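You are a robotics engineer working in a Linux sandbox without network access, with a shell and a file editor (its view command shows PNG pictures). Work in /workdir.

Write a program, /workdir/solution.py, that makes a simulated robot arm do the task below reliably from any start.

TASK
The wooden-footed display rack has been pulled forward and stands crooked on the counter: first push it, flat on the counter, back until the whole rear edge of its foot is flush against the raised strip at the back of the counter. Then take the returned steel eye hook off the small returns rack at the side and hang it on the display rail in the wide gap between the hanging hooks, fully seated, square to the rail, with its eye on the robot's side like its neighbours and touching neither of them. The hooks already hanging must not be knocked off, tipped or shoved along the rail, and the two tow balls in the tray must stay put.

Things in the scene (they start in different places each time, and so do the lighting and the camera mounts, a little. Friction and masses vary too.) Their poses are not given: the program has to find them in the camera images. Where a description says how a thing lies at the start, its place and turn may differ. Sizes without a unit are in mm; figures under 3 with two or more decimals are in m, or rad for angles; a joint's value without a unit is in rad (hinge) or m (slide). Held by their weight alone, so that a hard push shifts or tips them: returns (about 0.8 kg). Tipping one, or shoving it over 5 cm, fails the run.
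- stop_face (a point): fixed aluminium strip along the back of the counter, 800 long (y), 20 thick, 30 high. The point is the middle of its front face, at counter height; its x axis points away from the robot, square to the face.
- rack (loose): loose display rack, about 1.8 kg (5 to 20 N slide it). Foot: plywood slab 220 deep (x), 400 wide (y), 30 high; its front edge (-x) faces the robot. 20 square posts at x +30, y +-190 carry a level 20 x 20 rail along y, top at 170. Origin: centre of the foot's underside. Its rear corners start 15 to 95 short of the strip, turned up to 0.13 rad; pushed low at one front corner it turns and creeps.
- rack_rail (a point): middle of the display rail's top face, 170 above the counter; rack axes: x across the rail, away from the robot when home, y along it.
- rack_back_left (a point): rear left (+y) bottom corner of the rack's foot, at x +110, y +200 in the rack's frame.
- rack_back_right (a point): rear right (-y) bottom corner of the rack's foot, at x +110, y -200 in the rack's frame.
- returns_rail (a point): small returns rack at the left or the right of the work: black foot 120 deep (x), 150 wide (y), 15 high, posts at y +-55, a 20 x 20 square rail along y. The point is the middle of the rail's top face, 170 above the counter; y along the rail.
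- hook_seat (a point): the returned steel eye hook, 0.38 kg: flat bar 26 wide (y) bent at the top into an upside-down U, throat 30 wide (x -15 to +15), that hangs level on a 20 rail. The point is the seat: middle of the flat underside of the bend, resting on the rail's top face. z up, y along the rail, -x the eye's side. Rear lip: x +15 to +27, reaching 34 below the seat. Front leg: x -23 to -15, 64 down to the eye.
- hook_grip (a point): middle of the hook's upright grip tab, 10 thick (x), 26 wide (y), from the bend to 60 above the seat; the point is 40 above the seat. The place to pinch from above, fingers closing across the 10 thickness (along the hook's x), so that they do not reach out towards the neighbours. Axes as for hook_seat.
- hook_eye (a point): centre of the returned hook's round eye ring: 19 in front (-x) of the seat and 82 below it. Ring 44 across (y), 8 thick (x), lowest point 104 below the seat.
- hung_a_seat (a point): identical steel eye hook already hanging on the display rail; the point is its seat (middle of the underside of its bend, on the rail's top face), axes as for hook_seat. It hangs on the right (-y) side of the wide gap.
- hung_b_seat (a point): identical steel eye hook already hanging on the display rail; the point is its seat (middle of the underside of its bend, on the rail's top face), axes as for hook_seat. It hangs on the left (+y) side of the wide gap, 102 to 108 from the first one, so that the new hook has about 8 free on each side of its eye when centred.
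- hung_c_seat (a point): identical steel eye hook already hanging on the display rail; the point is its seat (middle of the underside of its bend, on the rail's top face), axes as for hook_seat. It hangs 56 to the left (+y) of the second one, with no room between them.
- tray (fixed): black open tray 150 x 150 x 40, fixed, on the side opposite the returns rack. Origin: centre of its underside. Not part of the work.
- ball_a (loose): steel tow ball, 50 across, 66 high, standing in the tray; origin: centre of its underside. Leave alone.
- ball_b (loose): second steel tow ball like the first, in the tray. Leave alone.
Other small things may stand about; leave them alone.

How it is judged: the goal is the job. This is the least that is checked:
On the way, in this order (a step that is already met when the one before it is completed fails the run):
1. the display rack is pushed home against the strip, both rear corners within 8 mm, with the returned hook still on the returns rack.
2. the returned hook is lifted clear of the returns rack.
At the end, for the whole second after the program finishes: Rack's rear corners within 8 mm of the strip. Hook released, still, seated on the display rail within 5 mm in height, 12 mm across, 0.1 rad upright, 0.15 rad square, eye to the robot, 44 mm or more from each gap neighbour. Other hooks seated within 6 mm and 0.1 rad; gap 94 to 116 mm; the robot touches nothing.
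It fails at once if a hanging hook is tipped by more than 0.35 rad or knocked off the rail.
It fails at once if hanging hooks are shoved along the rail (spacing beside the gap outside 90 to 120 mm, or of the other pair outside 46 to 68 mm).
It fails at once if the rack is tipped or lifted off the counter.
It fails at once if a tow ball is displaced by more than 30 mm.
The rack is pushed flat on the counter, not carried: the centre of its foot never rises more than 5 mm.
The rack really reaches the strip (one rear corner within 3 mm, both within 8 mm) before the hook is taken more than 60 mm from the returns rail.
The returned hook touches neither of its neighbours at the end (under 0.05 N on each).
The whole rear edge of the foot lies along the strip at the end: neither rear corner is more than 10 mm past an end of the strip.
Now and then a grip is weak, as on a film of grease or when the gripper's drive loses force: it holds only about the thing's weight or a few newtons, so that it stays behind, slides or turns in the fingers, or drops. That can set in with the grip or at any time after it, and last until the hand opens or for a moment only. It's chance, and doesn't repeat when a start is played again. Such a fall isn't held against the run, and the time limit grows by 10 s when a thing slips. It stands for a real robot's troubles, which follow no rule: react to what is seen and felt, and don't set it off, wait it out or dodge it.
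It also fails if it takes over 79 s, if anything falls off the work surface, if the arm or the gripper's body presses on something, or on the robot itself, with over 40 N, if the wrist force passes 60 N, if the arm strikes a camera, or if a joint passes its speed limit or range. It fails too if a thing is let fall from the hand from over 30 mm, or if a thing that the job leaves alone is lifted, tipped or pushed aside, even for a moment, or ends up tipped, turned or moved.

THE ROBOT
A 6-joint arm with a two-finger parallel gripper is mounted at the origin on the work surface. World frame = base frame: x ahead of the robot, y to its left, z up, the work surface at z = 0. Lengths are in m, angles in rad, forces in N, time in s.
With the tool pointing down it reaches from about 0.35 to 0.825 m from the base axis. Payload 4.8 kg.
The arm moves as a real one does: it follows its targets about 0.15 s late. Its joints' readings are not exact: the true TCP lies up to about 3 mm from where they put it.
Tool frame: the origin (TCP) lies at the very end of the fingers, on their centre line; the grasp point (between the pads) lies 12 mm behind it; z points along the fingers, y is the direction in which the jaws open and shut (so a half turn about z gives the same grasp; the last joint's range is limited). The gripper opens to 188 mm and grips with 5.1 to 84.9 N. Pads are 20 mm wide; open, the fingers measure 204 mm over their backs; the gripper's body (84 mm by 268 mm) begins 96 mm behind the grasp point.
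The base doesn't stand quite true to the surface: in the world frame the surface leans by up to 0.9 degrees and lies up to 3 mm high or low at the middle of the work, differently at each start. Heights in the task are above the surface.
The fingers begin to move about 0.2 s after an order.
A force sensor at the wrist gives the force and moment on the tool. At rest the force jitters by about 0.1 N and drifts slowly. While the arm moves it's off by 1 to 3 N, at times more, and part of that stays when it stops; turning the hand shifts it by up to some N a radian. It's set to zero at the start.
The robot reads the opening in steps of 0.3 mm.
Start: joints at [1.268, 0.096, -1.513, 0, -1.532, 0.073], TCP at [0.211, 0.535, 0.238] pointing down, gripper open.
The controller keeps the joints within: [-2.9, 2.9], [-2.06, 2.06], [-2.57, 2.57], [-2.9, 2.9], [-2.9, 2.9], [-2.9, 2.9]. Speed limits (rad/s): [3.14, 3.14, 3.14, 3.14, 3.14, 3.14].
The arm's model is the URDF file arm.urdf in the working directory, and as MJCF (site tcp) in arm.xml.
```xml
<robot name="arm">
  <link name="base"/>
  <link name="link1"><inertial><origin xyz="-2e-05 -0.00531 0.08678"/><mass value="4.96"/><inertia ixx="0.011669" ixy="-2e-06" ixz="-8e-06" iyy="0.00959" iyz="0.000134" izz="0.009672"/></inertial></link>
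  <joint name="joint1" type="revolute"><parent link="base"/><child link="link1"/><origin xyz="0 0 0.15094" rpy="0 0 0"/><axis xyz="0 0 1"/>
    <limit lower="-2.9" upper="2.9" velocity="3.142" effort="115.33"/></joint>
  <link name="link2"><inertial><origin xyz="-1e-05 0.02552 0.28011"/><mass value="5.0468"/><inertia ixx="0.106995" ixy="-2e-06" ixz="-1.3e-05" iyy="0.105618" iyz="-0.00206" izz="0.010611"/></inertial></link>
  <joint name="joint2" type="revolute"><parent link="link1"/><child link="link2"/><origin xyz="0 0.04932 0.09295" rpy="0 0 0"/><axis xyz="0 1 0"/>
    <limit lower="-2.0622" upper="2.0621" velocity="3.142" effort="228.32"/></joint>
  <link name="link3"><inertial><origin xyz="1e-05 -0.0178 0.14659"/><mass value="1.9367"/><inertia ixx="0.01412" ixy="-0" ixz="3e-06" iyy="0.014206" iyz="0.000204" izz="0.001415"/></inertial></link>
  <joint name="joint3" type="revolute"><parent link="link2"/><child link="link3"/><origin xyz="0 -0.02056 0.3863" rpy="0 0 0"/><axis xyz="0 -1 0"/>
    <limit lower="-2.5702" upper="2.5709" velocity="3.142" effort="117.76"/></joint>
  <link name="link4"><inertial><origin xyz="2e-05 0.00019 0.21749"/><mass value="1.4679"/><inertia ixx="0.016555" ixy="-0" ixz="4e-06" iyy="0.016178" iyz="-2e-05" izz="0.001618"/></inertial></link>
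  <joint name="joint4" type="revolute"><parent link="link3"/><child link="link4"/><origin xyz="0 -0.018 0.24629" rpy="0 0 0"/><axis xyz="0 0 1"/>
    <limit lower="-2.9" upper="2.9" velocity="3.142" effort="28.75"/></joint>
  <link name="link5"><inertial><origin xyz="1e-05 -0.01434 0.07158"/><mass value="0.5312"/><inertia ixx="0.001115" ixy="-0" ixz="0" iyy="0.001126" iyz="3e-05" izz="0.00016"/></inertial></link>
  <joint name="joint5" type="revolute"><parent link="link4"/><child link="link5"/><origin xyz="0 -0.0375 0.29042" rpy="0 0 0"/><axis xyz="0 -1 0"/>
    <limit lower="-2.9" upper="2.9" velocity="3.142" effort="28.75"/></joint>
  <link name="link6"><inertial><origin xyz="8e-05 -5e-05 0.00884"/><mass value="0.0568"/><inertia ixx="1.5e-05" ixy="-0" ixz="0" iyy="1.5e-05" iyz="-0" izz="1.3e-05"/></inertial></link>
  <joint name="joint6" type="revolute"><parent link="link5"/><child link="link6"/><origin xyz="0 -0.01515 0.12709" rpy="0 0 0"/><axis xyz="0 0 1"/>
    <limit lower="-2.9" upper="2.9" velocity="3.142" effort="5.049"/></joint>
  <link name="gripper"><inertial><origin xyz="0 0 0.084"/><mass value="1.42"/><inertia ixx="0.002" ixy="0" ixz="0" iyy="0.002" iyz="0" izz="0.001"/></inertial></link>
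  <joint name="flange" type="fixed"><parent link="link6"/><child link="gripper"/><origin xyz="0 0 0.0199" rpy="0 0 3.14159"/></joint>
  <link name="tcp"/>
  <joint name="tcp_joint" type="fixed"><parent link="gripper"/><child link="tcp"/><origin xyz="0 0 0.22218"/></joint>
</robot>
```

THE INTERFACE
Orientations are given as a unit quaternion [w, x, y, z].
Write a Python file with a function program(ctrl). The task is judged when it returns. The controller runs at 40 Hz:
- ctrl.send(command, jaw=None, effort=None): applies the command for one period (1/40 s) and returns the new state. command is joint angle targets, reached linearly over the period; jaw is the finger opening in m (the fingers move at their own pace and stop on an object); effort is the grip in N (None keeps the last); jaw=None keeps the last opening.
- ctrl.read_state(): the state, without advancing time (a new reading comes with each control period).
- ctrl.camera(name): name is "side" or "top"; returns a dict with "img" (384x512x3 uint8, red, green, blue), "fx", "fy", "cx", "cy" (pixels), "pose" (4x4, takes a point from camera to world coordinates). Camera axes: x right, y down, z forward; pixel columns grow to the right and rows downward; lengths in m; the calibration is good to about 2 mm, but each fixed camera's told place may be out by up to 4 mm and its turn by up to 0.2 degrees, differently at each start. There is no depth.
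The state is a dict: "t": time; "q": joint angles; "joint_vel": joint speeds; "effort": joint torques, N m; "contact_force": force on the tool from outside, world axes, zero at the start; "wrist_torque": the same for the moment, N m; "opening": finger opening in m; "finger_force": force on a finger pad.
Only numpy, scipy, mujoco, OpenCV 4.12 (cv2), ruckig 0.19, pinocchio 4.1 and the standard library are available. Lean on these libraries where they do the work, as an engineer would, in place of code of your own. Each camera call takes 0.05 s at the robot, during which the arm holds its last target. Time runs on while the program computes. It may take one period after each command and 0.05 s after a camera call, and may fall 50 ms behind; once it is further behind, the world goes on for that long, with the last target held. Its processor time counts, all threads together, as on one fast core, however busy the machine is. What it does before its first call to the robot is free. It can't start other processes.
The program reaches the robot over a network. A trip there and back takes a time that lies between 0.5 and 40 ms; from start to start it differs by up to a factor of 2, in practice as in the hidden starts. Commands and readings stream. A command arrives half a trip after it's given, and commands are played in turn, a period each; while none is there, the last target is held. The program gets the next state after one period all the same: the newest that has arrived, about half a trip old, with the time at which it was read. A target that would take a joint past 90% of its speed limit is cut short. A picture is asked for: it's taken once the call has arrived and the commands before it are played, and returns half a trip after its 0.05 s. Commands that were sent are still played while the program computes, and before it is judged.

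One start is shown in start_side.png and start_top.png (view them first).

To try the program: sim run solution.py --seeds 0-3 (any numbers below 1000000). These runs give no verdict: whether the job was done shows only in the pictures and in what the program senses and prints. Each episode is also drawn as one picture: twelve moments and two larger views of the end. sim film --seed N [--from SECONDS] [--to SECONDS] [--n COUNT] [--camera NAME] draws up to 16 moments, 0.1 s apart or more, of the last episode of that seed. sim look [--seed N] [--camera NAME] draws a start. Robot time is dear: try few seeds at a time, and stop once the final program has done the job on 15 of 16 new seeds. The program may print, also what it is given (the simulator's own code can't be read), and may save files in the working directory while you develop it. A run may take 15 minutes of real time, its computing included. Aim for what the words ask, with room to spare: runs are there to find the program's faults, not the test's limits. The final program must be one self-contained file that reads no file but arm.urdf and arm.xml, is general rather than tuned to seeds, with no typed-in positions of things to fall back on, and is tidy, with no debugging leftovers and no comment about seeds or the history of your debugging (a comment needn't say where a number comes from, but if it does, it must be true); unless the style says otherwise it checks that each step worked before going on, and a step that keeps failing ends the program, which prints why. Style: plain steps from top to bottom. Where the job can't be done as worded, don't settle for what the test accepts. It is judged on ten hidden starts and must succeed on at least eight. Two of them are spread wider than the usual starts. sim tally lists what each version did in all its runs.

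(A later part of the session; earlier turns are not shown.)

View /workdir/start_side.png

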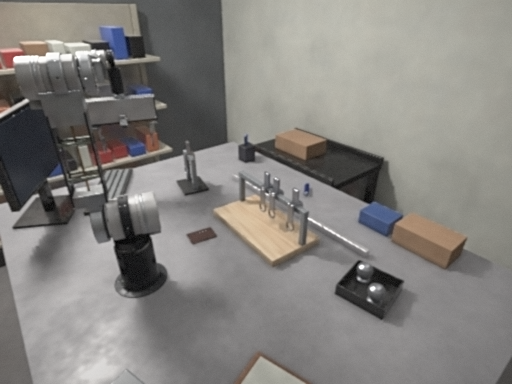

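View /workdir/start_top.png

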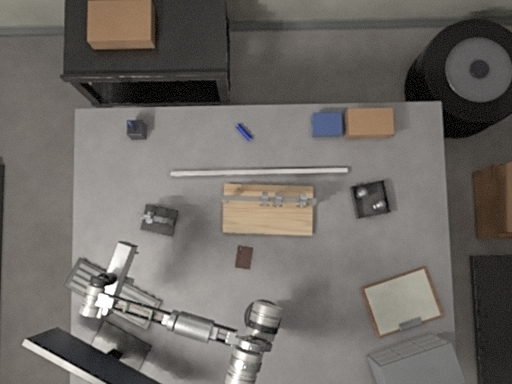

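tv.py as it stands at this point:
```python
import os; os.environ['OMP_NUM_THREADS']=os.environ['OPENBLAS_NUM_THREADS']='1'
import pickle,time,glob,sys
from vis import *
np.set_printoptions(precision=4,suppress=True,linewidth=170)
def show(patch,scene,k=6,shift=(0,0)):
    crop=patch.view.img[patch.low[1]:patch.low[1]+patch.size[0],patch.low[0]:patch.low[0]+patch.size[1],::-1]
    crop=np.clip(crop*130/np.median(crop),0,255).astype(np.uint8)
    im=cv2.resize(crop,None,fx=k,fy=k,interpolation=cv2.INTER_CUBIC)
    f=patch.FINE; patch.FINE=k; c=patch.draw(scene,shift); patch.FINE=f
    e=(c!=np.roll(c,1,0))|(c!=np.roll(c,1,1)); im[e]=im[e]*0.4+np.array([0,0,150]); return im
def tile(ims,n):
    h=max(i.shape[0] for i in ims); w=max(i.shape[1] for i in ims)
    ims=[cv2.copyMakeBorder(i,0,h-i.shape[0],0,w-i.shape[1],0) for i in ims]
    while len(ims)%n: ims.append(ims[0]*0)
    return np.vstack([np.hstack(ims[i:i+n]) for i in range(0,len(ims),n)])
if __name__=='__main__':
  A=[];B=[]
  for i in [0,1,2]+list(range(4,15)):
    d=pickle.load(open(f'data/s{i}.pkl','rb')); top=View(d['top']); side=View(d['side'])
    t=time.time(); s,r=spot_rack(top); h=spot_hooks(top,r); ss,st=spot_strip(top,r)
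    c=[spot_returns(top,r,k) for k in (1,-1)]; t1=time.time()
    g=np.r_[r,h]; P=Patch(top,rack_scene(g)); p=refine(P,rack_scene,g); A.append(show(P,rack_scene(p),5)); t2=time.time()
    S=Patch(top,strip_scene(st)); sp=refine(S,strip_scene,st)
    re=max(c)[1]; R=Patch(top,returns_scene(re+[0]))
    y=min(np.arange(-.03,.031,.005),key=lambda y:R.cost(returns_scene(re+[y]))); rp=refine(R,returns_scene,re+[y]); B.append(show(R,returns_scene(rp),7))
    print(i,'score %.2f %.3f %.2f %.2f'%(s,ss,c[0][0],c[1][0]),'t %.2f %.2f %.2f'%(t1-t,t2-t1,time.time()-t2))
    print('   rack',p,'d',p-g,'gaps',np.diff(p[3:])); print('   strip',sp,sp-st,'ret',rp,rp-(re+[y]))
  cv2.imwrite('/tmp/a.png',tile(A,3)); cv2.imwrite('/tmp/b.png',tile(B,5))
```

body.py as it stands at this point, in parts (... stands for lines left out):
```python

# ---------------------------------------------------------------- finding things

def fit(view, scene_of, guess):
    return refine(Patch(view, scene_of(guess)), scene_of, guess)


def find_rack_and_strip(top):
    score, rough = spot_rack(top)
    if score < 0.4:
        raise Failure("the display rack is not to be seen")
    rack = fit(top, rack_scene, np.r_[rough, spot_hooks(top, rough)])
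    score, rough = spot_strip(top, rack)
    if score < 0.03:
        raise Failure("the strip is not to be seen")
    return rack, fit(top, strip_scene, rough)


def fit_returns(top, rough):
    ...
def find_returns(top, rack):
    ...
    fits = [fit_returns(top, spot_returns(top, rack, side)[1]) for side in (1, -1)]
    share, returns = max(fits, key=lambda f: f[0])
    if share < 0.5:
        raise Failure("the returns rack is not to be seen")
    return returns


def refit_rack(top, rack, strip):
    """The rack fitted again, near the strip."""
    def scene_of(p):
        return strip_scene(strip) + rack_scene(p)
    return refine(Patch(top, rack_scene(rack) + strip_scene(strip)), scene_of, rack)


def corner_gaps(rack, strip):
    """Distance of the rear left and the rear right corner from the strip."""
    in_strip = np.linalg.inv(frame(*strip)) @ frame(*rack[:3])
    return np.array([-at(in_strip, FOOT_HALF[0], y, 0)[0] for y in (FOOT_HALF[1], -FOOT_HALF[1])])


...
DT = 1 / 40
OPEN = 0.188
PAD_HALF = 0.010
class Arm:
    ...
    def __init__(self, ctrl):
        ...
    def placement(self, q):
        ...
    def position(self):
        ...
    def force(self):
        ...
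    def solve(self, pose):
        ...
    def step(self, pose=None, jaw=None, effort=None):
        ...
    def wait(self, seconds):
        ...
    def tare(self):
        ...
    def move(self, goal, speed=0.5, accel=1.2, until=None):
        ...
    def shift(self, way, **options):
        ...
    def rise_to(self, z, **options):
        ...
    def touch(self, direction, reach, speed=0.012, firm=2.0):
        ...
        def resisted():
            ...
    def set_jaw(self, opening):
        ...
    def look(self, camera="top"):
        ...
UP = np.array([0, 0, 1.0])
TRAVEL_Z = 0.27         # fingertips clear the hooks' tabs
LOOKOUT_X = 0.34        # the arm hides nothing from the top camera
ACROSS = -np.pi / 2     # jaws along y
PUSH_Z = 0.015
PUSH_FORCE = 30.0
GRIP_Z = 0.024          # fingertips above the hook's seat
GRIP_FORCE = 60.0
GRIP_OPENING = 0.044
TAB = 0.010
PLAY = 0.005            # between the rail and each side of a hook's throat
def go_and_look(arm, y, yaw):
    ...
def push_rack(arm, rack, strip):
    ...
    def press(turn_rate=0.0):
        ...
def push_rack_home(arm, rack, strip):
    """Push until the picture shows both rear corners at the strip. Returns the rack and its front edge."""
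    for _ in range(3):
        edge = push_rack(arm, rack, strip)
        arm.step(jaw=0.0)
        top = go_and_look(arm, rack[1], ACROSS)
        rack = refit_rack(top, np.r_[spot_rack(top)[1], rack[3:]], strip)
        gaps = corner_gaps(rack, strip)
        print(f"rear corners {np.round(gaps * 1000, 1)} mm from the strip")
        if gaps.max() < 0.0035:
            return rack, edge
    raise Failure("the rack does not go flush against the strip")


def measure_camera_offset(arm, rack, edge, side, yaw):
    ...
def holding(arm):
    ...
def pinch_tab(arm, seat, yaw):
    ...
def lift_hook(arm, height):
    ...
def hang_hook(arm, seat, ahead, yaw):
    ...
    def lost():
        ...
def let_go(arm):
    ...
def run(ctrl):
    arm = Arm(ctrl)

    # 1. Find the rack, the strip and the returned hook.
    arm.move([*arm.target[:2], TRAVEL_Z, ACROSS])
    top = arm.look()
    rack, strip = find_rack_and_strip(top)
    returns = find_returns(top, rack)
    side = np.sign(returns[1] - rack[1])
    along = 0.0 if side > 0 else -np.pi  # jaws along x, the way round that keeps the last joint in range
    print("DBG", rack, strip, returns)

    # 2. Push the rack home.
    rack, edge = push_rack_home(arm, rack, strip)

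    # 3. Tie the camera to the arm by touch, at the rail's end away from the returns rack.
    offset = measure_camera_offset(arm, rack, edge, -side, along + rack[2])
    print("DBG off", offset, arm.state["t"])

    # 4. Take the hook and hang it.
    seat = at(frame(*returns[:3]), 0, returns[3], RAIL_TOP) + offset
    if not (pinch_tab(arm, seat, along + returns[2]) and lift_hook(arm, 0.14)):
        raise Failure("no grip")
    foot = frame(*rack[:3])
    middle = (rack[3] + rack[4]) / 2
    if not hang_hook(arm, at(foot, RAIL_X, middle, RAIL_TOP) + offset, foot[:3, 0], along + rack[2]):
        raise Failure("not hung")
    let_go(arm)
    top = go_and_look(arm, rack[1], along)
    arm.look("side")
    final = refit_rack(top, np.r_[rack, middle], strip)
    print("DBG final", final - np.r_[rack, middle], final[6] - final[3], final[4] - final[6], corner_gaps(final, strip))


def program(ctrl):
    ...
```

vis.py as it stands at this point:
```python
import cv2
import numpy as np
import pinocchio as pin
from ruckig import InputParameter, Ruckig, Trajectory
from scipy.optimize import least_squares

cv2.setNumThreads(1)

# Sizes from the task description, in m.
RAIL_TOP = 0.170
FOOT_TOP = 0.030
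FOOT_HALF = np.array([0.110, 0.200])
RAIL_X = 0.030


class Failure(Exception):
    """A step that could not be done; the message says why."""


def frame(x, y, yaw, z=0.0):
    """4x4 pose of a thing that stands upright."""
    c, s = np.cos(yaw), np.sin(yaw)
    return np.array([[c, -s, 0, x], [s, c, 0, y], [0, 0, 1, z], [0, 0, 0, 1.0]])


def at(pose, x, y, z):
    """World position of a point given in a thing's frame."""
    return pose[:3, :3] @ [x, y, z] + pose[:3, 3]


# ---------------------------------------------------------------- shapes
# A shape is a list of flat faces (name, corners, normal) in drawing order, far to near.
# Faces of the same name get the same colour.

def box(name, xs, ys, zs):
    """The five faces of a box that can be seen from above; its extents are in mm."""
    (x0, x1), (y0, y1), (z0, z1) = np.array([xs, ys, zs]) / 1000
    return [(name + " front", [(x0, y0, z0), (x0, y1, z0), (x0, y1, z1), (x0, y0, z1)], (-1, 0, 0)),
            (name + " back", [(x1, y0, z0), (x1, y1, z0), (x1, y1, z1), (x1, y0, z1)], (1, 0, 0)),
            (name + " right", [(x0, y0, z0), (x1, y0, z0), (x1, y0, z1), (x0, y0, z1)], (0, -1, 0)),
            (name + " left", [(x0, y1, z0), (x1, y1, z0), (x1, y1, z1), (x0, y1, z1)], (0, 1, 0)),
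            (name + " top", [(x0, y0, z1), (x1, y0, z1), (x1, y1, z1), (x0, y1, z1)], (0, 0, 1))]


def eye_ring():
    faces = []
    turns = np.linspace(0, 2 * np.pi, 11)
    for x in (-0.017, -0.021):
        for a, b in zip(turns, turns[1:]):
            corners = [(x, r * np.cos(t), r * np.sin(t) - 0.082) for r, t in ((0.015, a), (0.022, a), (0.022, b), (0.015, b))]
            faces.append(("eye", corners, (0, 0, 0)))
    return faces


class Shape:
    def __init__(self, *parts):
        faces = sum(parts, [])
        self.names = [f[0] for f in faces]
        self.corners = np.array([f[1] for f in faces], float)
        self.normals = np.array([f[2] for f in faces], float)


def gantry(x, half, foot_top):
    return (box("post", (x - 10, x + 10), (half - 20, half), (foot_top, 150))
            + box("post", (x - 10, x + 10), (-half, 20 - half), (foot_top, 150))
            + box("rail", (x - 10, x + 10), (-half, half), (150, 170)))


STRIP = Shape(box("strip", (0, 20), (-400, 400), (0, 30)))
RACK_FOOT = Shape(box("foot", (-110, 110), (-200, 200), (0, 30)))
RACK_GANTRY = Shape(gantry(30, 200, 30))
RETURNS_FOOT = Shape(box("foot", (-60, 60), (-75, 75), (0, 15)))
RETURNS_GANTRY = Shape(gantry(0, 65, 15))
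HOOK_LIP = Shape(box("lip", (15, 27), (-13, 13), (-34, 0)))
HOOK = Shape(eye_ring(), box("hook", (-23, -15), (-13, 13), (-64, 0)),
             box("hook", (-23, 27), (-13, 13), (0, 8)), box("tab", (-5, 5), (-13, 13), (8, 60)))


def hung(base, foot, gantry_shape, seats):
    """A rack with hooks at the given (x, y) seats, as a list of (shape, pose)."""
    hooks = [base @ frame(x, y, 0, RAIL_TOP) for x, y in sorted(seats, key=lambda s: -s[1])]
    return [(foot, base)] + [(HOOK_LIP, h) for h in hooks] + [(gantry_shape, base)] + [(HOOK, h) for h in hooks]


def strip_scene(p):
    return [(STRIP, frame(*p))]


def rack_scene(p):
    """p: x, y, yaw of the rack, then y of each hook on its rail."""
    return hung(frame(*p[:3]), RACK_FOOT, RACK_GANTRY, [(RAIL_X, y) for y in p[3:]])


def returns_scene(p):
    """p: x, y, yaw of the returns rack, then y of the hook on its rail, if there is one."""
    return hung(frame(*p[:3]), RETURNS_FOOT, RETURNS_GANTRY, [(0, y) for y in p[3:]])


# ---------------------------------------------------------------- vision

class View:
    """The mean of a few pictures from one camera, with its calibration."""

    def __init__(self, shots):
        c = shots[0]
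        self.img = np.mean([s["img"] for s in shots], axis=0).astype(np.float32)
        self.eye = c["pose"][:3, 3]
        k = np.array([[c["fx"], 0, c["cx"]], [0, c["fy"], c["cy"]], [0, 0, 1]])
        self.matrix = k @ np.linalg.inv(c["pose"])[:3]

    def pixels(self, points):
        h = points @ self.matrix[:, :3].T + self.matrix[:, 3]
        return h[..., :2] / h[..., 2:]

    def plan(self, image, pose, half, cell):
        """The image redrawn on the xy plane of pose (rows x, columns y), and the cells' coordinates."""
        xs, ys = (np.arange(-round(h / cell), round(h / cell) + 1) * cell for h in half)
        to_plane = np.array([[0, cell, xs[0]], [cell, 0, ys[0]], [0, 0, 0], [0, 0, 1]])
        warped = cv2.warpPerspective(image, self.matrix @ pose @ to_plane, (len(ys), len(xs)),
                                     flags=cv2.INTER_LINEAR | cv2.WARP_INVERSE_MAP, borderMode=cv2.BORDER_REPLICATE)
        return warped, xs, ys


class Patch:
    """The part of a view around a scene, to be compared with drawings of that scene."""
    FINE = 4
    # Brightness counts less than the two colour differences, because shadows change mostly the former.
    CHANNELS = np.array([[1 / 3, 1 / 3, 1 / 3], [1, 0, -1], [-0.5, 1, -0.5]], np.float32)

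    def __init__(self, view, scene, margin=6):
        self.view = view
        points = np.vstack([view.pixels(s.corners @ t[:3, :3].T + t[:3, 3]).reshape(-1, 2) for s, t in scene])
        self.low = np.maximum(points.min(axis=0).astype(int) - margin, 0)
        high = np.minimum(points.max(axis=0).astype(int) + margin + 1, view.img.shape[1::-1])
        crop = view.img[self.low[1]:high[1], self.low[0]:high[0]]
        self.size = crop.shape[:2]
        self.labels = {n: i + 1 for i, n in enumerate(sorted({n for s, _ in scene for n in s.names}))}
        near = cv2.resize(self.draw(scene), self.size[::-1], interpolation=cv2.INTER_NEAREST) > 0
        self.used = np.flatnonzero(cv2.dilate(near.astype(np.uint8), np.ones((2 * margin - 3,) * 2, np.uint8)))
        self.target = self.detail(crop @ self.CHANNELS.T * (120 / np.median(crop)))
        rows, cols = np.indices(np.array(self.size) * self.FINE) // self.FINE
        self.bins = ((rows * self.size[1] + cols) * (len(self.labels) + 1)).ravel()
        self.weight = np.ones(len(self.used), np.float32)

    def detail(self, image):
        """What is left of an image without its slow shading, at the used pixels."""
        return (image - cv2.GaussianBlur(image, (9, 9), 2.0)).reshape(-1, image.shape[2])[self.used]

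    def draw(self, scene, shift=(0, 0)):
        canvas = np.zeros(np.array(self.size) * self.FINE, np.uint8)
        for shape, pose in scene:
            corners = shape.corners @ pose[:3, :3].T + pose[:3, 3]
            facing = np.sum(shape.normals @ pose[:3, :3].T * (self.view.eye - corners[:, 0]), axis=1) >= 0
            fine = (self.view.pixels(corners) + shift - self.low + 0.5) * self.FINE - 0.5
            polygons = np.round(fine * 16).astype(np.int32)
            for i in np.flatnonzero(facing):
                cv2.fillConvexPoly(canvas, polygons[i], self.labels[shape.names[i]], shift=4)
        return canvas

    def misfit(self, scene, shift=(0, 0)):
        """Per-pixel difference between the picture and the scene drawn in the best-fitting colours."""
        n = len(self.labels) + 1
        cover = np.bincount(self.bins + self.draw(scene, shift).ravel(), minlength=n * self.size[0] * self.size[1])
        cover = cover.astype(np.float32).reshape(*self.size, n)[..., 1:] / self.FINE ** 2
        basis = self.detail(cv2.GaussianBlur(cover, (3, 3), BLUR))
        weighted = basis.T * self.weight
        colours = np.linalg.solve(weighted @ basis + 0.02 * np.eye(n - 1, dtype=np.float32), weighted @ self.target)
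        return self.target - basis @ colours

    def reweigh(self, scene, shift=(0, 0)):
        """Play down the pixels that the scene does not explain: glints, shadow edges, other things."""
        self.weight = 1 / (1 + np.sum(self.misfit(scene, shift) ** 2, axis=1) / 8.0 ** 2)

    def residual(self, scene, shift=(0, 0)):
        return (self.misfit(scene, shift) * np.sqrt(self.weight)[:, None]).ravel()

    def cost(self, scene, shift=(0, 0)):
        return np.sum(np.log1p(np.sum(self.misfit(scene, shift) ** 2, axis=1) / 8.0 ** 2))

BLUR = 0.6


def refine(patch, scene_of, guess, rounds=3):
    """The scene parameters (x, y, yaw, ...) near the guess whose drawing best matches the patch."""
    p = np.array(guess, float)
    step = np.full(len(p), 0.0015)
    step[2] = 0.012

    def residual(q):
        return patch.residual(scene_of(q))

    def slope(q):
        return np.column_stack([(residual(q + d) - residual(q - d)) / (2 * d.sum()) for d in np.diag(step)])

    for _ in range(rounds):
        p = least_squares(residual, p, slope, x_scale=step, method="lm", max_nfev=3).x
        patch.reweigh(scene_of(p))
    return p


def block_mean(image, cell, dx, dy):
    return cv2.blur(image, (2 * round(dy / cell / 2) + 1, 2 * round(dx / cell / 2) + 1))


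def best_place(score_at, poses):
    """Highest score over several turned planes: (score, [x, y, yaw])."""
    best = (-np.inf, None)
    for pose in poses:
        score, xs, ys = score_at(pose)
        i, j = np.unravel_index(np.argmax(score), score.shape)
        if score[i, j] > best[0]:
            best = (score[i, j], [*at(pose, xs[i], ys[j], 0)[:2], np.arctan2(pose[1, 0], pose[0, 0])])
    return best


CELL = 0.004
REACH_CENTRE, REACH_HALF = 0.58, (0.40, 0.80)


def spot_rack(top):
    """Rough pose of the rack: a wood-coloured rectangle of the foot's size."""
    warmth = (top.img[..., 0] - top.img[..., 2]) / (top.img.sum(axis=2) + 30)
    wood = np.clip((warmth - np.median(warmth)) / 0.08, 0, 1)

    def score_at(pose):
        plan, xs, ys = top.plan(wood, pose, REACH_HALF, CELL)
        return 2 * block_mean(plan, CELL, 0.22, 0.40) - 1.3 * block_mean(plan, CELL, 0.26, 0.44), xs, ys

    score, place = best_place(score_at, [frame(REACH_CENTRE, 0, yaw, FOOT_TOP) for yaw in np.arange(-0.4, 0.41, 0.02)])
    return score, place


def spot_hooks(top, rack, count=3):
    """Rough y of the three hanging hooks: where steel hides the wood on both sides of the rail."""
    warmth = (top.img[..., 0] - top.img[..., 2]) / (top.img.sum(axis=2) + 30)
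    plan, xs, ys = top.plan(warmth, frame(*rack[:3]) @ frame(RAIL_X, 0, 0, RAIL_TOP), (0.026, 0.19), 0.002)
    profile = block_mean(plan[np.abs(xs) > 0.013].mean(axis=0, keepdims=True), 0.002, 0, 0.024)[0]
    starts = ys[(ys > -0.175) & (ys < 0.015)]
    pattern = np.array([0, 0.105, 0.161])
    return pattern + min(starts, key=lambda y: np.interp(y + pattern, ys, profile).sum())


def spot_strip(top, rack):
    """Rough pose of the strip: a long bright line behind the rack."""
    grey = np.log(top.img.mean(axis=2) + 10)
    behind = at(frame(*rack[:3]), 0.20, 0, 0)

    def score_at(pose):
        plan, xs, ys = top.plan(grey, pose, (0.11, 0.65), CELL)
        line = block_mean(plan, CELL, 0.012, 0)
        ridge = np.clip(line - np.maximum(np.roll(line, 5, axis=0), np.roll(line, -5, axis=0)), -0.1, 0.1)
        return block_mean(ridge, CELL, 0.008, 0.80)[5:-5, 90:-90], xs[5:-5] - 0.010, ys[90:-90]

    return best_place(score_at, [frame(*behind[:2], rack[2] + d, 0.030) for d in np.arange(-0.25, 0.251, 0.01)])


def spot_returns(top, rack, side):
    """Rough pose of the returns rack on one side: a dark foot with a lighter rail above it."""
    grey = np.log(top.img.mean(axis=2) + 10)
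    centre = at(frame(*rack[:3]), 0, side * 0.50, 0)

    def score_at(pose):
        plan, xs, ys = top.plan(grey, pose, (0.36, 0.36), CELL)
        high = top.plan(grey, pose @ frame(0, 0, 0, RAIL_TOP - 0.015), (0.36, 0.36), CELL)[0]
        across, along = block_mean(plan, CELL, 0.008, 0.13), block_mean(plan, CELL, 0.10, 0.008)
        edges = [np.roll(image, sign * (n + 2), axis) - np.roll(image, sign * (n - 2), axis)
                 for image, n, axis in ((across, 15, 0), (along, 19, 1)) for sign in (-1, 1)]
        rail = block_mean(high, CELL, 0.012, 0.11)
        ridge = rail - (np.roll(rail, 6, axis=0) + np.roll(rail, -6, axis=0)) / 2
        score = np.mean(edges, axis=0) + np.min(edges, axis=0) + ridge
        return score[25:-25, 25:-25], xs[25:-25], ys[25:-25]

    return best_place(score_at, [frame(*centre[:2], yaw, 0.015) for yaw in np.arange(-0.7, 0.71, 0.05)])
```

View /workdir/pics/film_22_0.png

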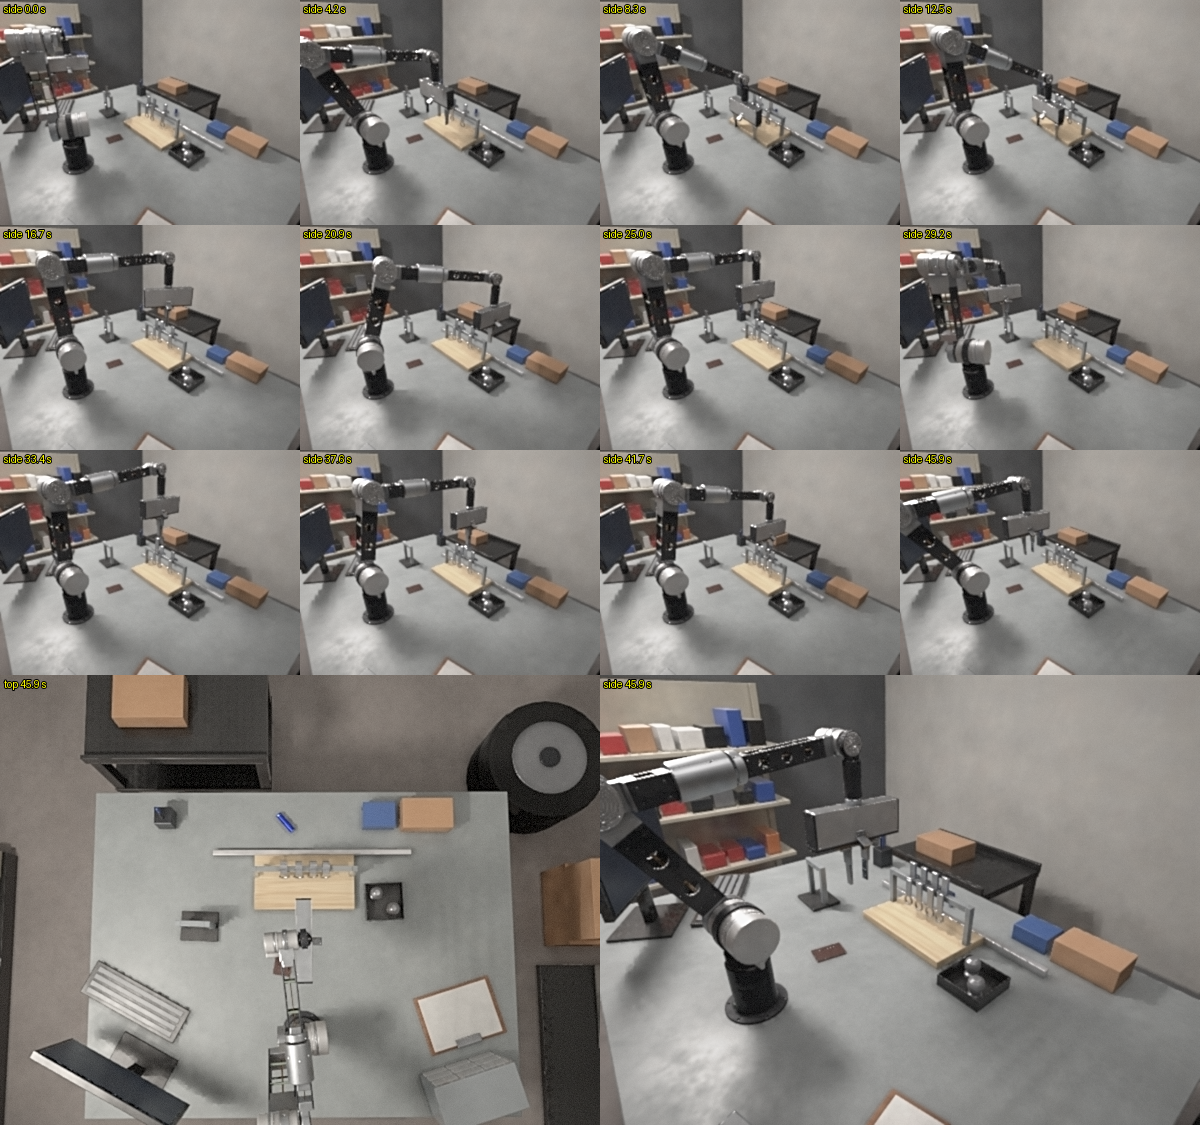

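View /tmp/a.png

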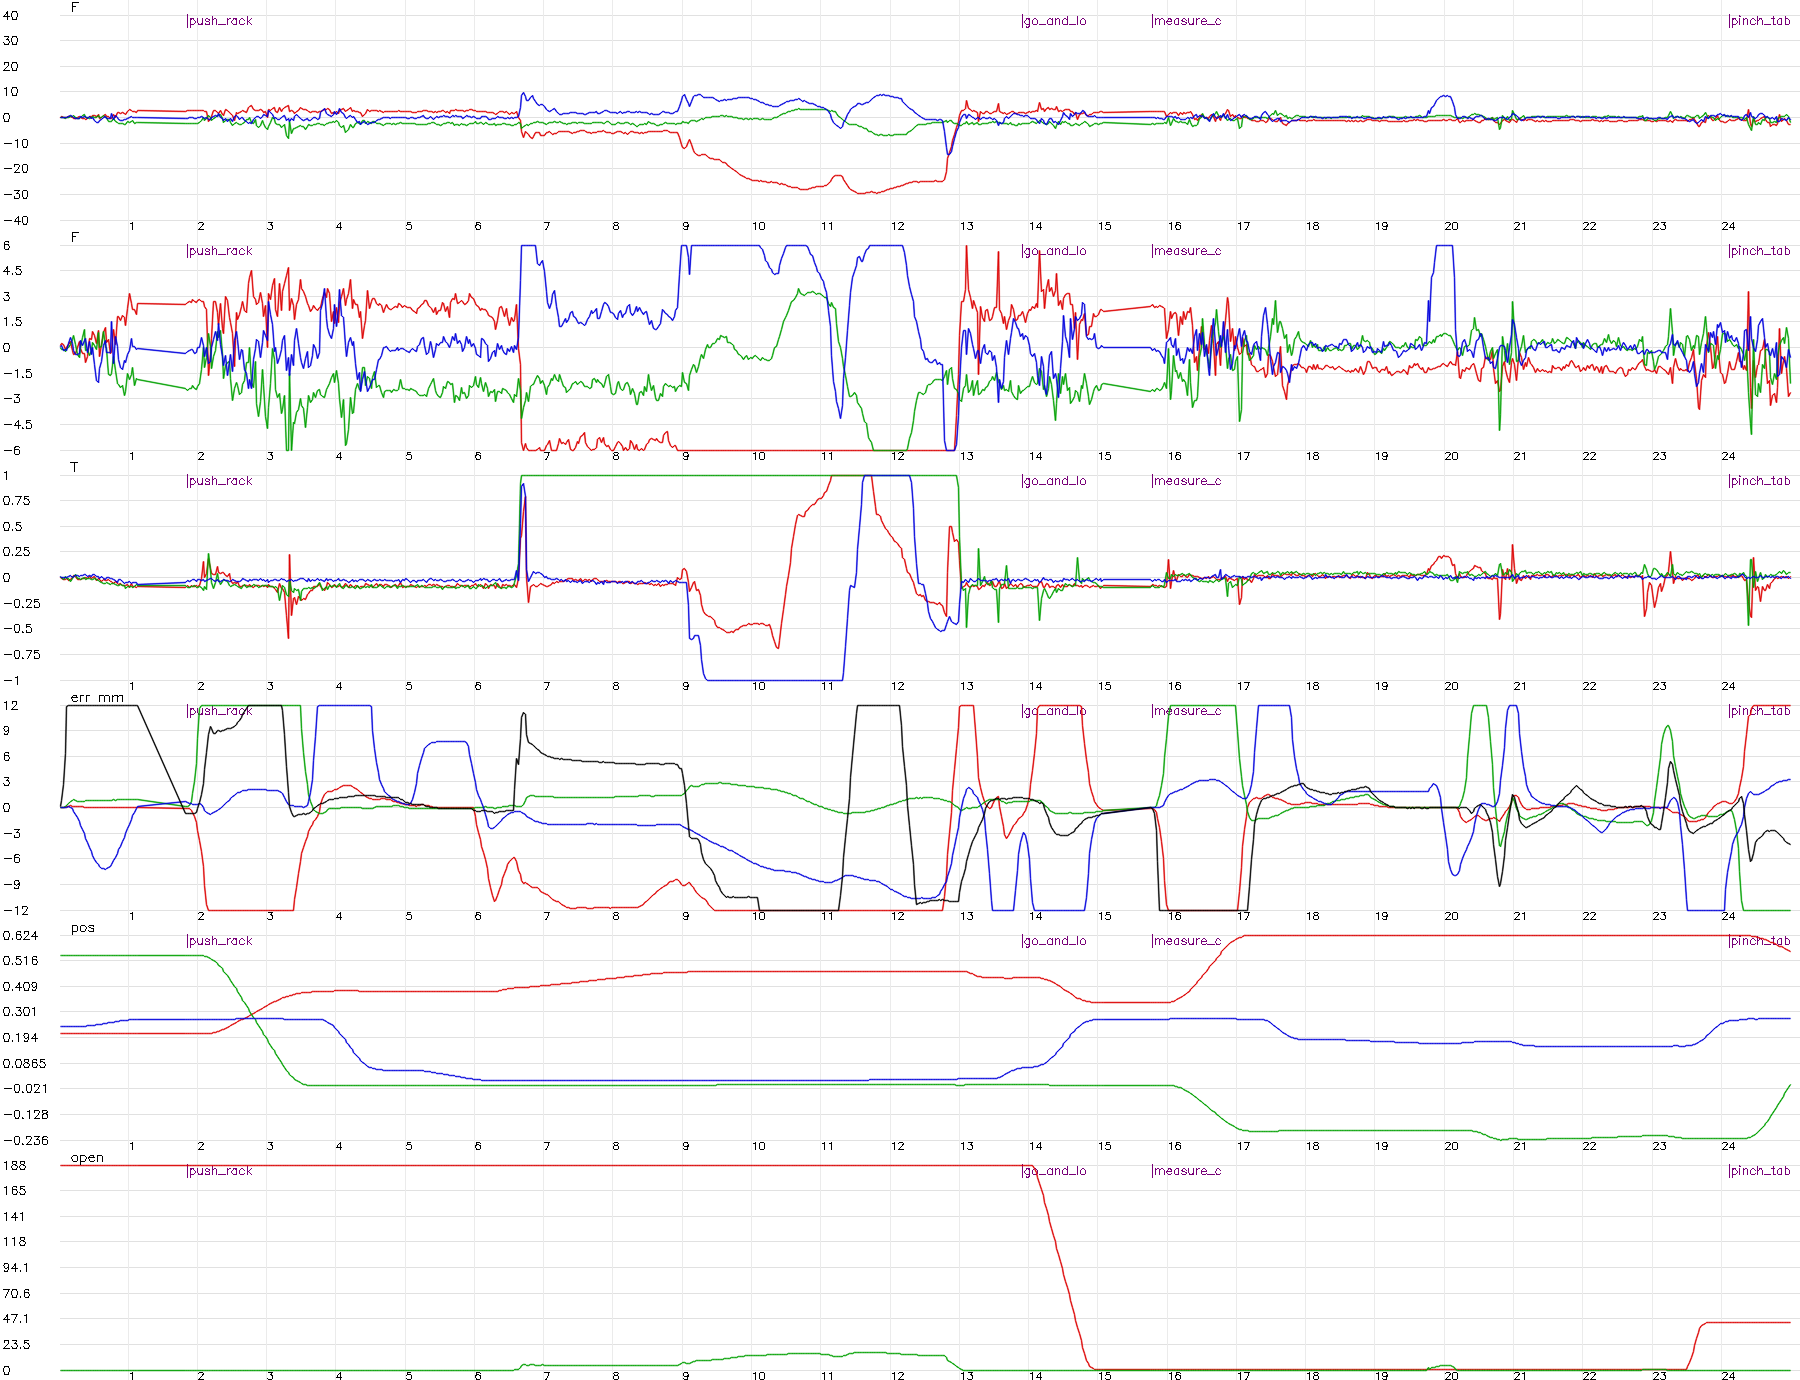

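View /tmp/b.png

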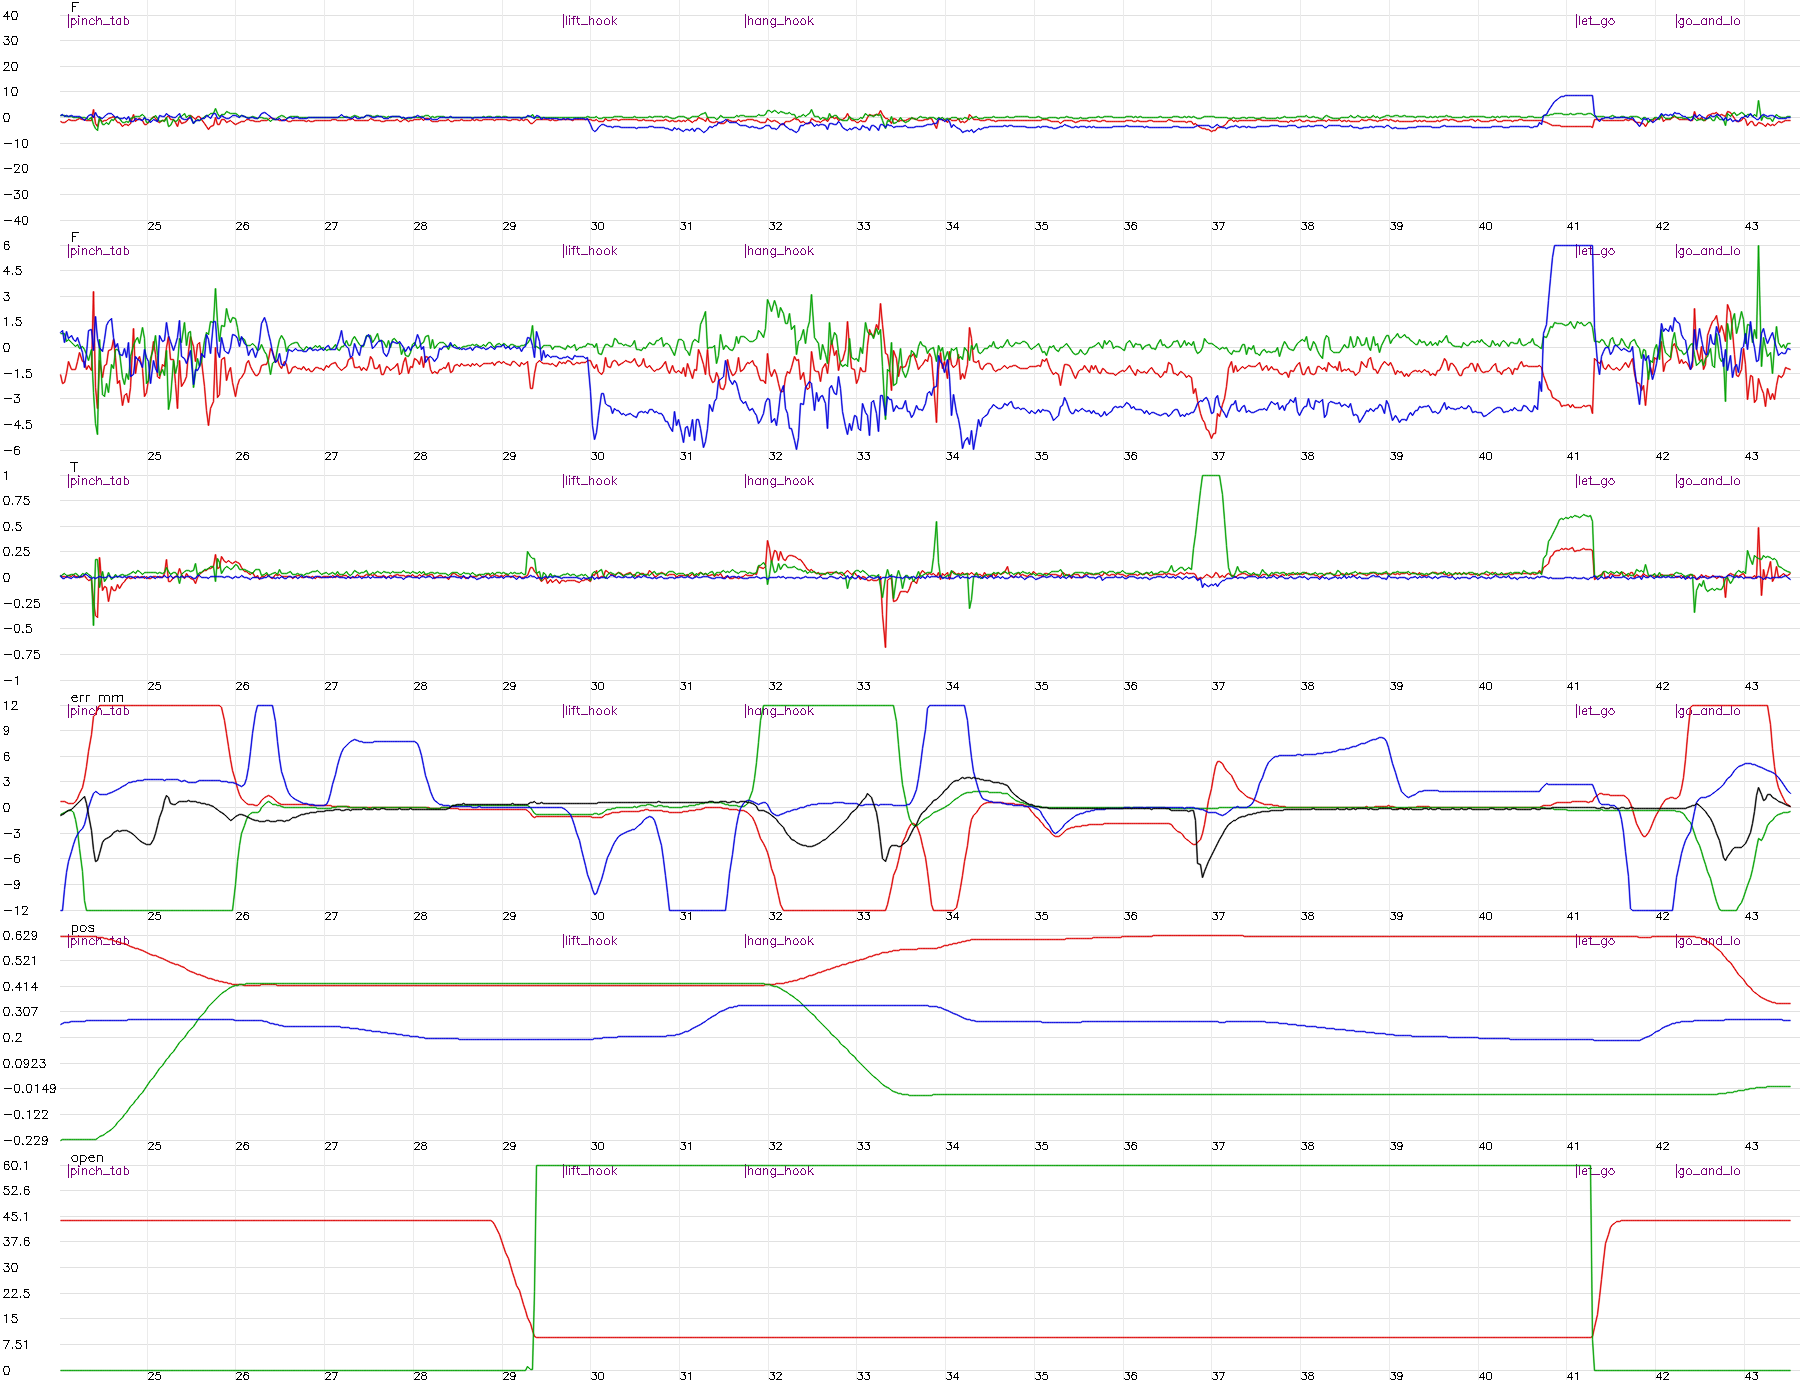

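```bash
cd /workdir; cat > t3.py <<'E'
import os; os.environ['OMP_NUM_THREADS']=os.environ['OPENBLAS_NUM_THREADS']='1'
import pickle,glob,time,sys
src=open('vis.py').read()+open('body.py').read()
runs=[pickle.load(open(f,'rb'))[1] for f in sorted(glob.glob('data/r_*.pkl'))]
def test(subs,verbose=False):
    s=src
    for a,b in subs: assert a in s,a; s=s.replace(a,b)
    G={}; exec(s,G); np=G['np']; np.set_printoptions(precision=1,suppress=True,linewidth=170); out=[]; t=time.time(); res=[]
    for sh in runs:
        T=[c for n,_,c in sh if n=='top']; v=[G['View'](T[i:i+3]) for i in range(0,len(T),3)]
        r,st=G['find_rack_and_strip'](v[0])
        P=G['Patch'](v[0],G['rack_scene'](r)); res.append(P.cost(G['rack_scene'](r)))
        r1=G['refit_rack'](v[1],np.r_[G['spot_rack'](v[1])[1],r[3:]],st)
        r2=G['refit_rack'](v[2],np.r_[r1,(r1[3]+r1[4])/2],st)
        out.append(1000*np.r_[st[2],G['corner_gaps'](r1,st),G['corner_gaps'](r2,st),r1[3:6]-r[3:6],r2[3:6]-r1[3:6],r[5]-r[4]-.056,r1[5]-r1[4]-.056,r2[6]-(r2[3]+r2[4])/2])
    out=np.array(out); print(subs,'t %.1f cost %.0f'%(time.time()-t,np.mean(res))); print('  rms',np.sqrt((out**2).mean(0)))
    if verbose: print(out)
if __name__=='__main__':
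    test([],1)
    for b in (.3,.5,.8): test([('BLUR = 0.6','BLUR = %g'%b)])
    test([('FINE = 4','FINE = 8')],1)
    test([('rounds=3','rounds=6')],1)
    test([('max_nfev=3','max_nfev=8')],1)
    test([('[1, 0, -1], [-0.5, 1, -0.5]','[2, 0, -2], [-1, 2, -1]')],1)
    test([('[1 / 3, 1 / 3, 1 / 3]','[.15,.15,.15]')],1)
E
python t3.py
```

```text
[] t 4.5 cost 1430
  rms [3.5 2.6 1.1 2.1 1.5 0.7 1.  1.3 1.2 0.3 1.8 1.5 2.  1.6]
[[-3.2  3.2 -0.7 -1.2 -2.3 -1.  -1.1 -2.3  1.4 -0.1  3.3 -2.4 -3.6 -2. ]
 [ 5.9 -3.  -0.4 -3.2 -1.3 -0.   1.1  0.9  0.2  0.2  1.1 -1.2 -1.4 -0.6]
 [ 1.2  2.8  1.7  2.4  1.2 -0.7  0.9  0.5  1.2 -0.2 -0.  -0.8 -1.3 -1.3]
 [-1.9  0.2  1.1 -0.3  1.  -0.8 -0.7 -0.1  1.5  0.5 -0.1 -1.1 -0.5 -2.1]]
[('BLUR = 0.6', 'BLUR = 0.3')] t 4.6 cost 1667
  rms [3.4 2.1 1.2 1.6 1.3 1.6 1.  1.7 1.2 0.9 1.6 0.6 1.4 1.7]
[('BLUR = 0.6', 'BLUR = 0.5')] t 4.6 cost 1506
  rms [3.1 2.4 1.7 1.8 1.9 0.9 1.1 0.5 1.1 0.5 1.2 1.3 1.4 1.7]
[('BLUR = 0.6', 'BLUR = 0.8')] t 4.0 cost 1383
  rms [3.2 2.6 1.2 2.1 1.7 0.9 1.  0.9 1.4 0.7 1.5 1.8 1.5 1.5]
[('FINE = 4', 'FINE = 8')] t 6.5 cost 1406
  rms [3.3 2.4 1.1 2.  1.7 0.6 1.2 0.7 1.3 0.8 1.1 1.2 0.9 1.6]
[[-4.4  2.8 -0.7 -0.5 -2.4 -0.8 -1.9 -0.9  2.2  1.4  1.8 -1.8 -0.7 -2.5]
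 [ 4.2 -2.7 -0.7 -2.9 -1.8  0.1  1.1  0.9  0.3  0.3  1.4 -1.3 -1.4 -0.9]
 [ 1.4  2.8  1.8  2.6  1.2 -0.5  0.4  0.3  0.8 -0.2  0.  -0.5 -0.7 -0.7]
 [-2.3  0.4  0.8  0.2  0.7 -0.8 -0.7 -0.1  0.9  0.5 -0.1 -1.  -0.4 -1.5]]
[('rounds=3', 'rounds=6')] t 7.3 cost 1430
  rms [3.5 2.5 0.9 2.  1.4 0.7 1.  1.3 1.1 0.4 1.8 1.5 2.  1.5]
[[-3.2  3.2 -0.7 -1.2 -2.3 -1.  -1.1 -2.3  1.4 -0.1  3.3 -2.4 -3.6 -2. ]
 [ 5.9 -3.  -0.4 -3.1 -1.3 -0.   1.1  0.9  0.1  0.3  1.2 -1.2 -1.4 -0.6]
 [-0.   2.3  1.2  2.1  0.4 -0.6  1.   0.5  0.8 -0.6  0.5 -0.8 -1.3 -0.8]
 [-1.9  0.2  1.1 -0.3  1.  -0.8 -0.7 -0.1  1.5  0.5 -0.1 -1.1 -0.5 -2.1]]
[('max_nfev=3', 'max_nfev=8')] t 5.8 cost 1429
  rms [3.1 1.8 1.5 1.9 1.6 0.5 1.1 1.2 0.9 0.4 0.4 1.4 0.8 1.7]
[[-3.8 -0.8 -2.3 -1.2 -2.4 -0.4 -0.9  0.5  1.   0.3  0.7 -2.1 -0.7 -2. ]
 [ 4.6 -3.  -1.4 -3.1 -1.9  0.1  1.9  2.3  0.2  0.2  0.2 -1.5 -1.1 -1.1]
 [ 1.   1.7  0.9  1.6  0.2 -0.5  0.2  0.1  0.7  0.  -0.2 -0.5 -0.7 -1.1]
 [-1.6  0.1  1.1 -0.4  1.  -0.8 -0.7 -0.1  1.4  0.6  0.2 -1.1 -0.5 -2.1]]
[('[1, 0, -1], [-0.5, 1, -0.5]', '[2, 0, -2], [-1, 2, -1]')] t 3.9 cost 1779
  rms [3.9 2.5 1.1 2.  1.4 0.9 1.4 0.9 1.5 0.9 1.3 1.1 1.2 1.9]
[[-4.7  2.9 -0.8 -0.3 -2.  -1.6 -2.2 -1.6  2.4  1.5  2.4 -1.5 -0.9 -2.6]
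 [ 5.8 -3.  -0.4 -3.1 -1.3 -0.2  1.   0.8  0.3  0.3  1.1 -1.3 -1.5 -0.7]
 [ 1.   2.9  1.8  2.4  1.4 -0.5  0.9 -0.   0.3 -0.5 -0.3 -0.5 -1.5 -1.1]
 [-1.9  0.   1.  -0.3  0.9 -0.7 -0.8 -0.5  1.7  0.7  0.2 -1.  -0.7 -2.4]]
[('[1 / 3, 1 / 3, 1 / 3]', '[.15,.15,.15]')] t 3.9 cost 511
  rms [3.3 1.9 1.1 1.9 1.5 0.4 0.8 0.9 0.8 0.6 0.6 1.1 0.7 1.6]
[[-4.   1.  -1.  -0.7 -2.1 -0.3 -0.2  0.3  0.7  0.1  0.9 -1.3 -0.8 -2.4]
 [ 4.9 -2.9 -1.1 -3.1 -1.6  0.1  1.2  1.7  0.   0.5  0.6 -1.3 -0.9 -0.9]
 [ 0.9  2.1  1.3  2.1  1.3 -0.7  0.1 -0.3  0.   0.   0.  -0.3 -0.6  0. ]
 [-1.7  0.3  1.  -0.2  1.  -0.3 -0.8 -0.2  1.5  1.   0.3 -1.1 -0.4 -2. ]]
```

```bash
cd /workdir; python - <<'E'
v=open('vis.py').read()
a=v.index('def refine'); b=v.index('def block_mean')
v=v[:a]+'''def refine(patch, scene_of, guess, rounds=8):
    """The scene parameters (x, y, yaw, ...) near the guess whose drawing best matches the patch.

    Gauss-Newton with wide differences, since a drawing changes in small jumps."""
    p = np.array(guess, float)
    step = np.full(len(p), 0.0015)
    step[2] = 0.012
    for i in range(rounds):
        if i % 2 == 0:
            slope = np.column_stack([patch.residual(scene_of(p + d)) - patch.residual(scene_of(p - d))
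                                     for d in np.diag(step)]) / 2
        p -= step * np.clip(np.linalg.lstsq(slope, patch.residual(scene_of(p)), rcond=None)[0], -2, 2)
        if i % 2 == 1:
            patch.reweigh(scene_of(p))
    return p


'''+v[b:]
v=v.replace("from scipy.optimize import least_squares\n","")
v=v.replace('STRIP = Shape(box("strip", (0, 20), (-400, 400), (0, 30)))','STRIP = Shape(*(box(f"strip {y}", (0, 20), (y, y + 200), (0, 30)) for y in range(-400, 400, 200)))')
open('vis.py','w').write(v)
s=open('t3.py').read()
s=s[:s.index("    test([],1)")]+'''    test([],1)
    L=('[1 / 3, 1 / 3, 1 / 3]','[.15,.15,.15]'); F=('FINE = 4','FINE = 6'); B=('BLUR = 0.6','BLUR = 0.75')
    test([L],1); test([L,F],1); test([L,F,B],1); test([L,F,B,('rounds=8','rounds=14')],1); test([L,F,B,('8.0 ** 2','4.0 ** 2')],1)
    test([L,F,B,('(9, 9), 2.0','(13, 13), 3.5')],1)
'''
open('t3.py','w').write(s)
E
python t3.py
```

```text
[] t 3.4 cost 1430
  rms [3.  3.  1.4 2.5 2.  0.4 1.  0.8 0.8 0.7 1.  1.  1.  1.6]
[[-3.6  2.4 -0.9 -1.3 -2.5 -0.1 -1.3 -1.1  0.6  1.2  1.5 -0.5 -0.3 -2.4]
 [ 3.6 -2.6 -0.7 -3.  -2.1 -0.3  1.3  0.6  0.8  0.2  1.1 -1.1 -1.7 -1. ]
 [-2.7  4.8  2.2  3.8  2.1 -0.3  0.4  0.8  0.9 -0.1 -0.  -1.3 -0.8 -0.9]
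 [-1.4  0.4  0.9  0.5  1.1 -0.6 -0.9  0.3  1.   0.5  0.8 -1.   0.2 -1.6]]
[('[1 / 3, 1 / 3, 1 / 3]', '[.15,.15,.15]')] t 3.1 cost 510
  rms [4.1 3.6 1.4 3.2 1.8 0.5 0.8 0.4 0.8 0.5 0.8 1.  1.  1.6]
[[-3.3  0.7 -1.  -1.3 -2.2 -0.5 -0.9  0.3  1.   0.7  0.9 -1.2 -0.  -2.4]
 [ 3.8 -2.6 -0.9 -2.9 -1.8 -0.6  1.2  0.7  0.8  0.5  1.2 -1.2 -1.7 -0.9]
 [-6.3  6.6  2.1  5.5  1.8 -0.4  0.2 -0.3  0.6 -0.   0.  -0.5 -1.  -0.9]
 [-1.4  0.3  0.9  0.3  1.1 -0.4 -0.6  0.3  0.8  0.4  0.4 -0.9 -0.1 -1.7]]
[('[1 / 3, 1 / 3, 1 / 3]', '[.15,.15,.15]'), ('FINE = 4', 'FINE = 6')] t 3.8 cost 504
  rms [3.8 3.9 1.8 3.6 1.9 0.4 0.6 0.3 0.7 0.6 1.  1.1 0.9 1.6]
[[-3.4  1.2 -0.8 -1.1 -2.1 -0.1 -0.6  0.4  1.   0.6  0.7 -1.4 -0.4 -2.2]
 [ 3.7 -2.5 -0.9 -2.8 -1.7 -0.5  0.7  0.3  0.6  0.8  1.7 -1.4 -1.7 -1. ]
 [-5.6  7.2  3.3  6.5  2.6 -0.5  0.4  0.   0.3 -0.2 -0.  -0.4 -0.7 -0.8]
 [-1.5  0.2  0.8  0.2  0.9 -0.5 -0.4  0.3  0.9  0.5  0.4 -0.8 -0.  -1.8]]
[('[1 / 3, 1 / 3, 1 / 3]', '[.15,.15,.15]'), ('FINE = 4', 'FINE = 6'), ('BLUR = 0.6', 'BLUR = 0.75')] t 3.7 cost 474
  rms [5.3 3.8 1.2 3.5 1.7 0.3 0.6 0.8 0.7 0.3 0.6 1.3 0.7 1.6]
[[-3.4  1.2 -0.8 -1.1 -2.2 -0.2 -0.3  0.8  0.9  0.   0.4 -1.7 -0.7 -2.3]
 [ 4.6 -3.  -1.3 -3.3 -2.   0.   0.9  1.2  0.2  0.4  0.9 -1.4 -1.1 -0.9]
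 [-8.7  6.8  1.5  6.   1.  -0.3  0.3  0.5  0.3 -0.1 -0.3 -0.7 -0.5 -0.7]
 [-1.5  0.3  1.   0.   1.  -0.5 -0.5  0.5  1.1  0.5  0.2 -0.9  0.1 -1.9]]
[('[1 / 3, 1 / 3, 1 / 3]', '[.15,.15,.15]'), ('FINE = 4', 'FINE = 6'), ('BLUR = 0.6', 'BLUR = 0.75'), ('rounds=8', 'rounds=14')] t 5.7 cost 473
  rms [3.  1.9 1.1 2.  1.7 0.3 0.8 1.1 0.7 0.2 0.3 1.2 0.6 1.6]
[[-3.4  0.2 -1.1 -1.5 -2.5 -0.2 -0.2  1.1  0.9  0.3  0.2 -1.6 -0.3 -2.4]
 [ 4.7 -3.3 -1.6 -3.4 -2.   0.1  1.6  1.8  0.2 -0.   0.5 -1.4 -1.1 -0.9]
 [-0.8  1.7  0.5  1.5 -0.  -0.4  0.3  0.2  0.5  0.1 -0.1 -0.4 -0.5 -0.8]
 [-1.5  0.5  1.1  0.1  1.  -0.3 -0.3  0.6  0.9  0.3 -0.  -1.1 -0.1 -1.9]]
[('[1 / 3, 1 / 3, 1 / 3]', '[.15,.15,.15]'), ('FINE = 4', 'FINE = 6'), ('BLUR = 0.6', 'BLUR = 0.75'), ('8.0 ** 2', '4.0 ** 2')] t 3.4 cost 1503
  rms [5.  3.6 1.1 3.2 1.5 0.5 0.5 0.6 0.9 0.4 0.9 0.9 0.9 1.6]
[[-3.6  2.  -0.7 -0.2 -1.7 -0.1 -0.5 -0.7  1.   0.4  0.9 -0.4 -0.6 -2.3]
 [ 4.4 -3.  -1.1 -3.3 -2.  -0.3  0.7  0.5  0.7  0.4  1.4 -1.3 -1.5 -1. ]
 [-8.   6.2  1.6  5.5  1.2 -0.6  0.1  0.5  0.6  0.1 -0.3 -0.9 -0.5 -0.7]
 [-1.5  0.4  0.9  0.1  0.9 -0.6 -0.6  0.6  1.2  0.6  0.4 -0.9  0.2 -1.7]]
[('[1 / 3, 1 / 3, 1 / 3]', '[.15,.15,.15]'), ('FINE = 4', 'FINE = 6'), ('BLUR = 0.6', 'BLUR = 0.75'), ('(9, 9), 2.0', '(13, 13), 3.5')] t 3.6 cost 851
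  rms [3.  2.  1.2 2.2 1.6 0.6 0.5 0.5 0.8 0.6 0.7 0.8 0.8 1.5]
[[-3.  -0.3 -1.2 -1.7 -2.1 -0.  -0.5  0.   0.6  0.4  0.8 -0.8 -0.3 -2.2]
 [ 4.7 -3.6 -1.8 -3.8 -2.3 -0.5  0.8  0.9  0.7  0.4  1.1 -1.3 -1.2 -0.6]
 [-1.3  1.9  0.9  1.6  0.4 -0.9  0.2 -0.   0.5  0.3 -0.2 -0.3 -0.6 -0.4]
 [-1.7 -0.2  0.6 -0.4  0.8 -0.7 -0.2  0.5  1.1  1.1  0.1 -0.   0.7 -1.9]]
```

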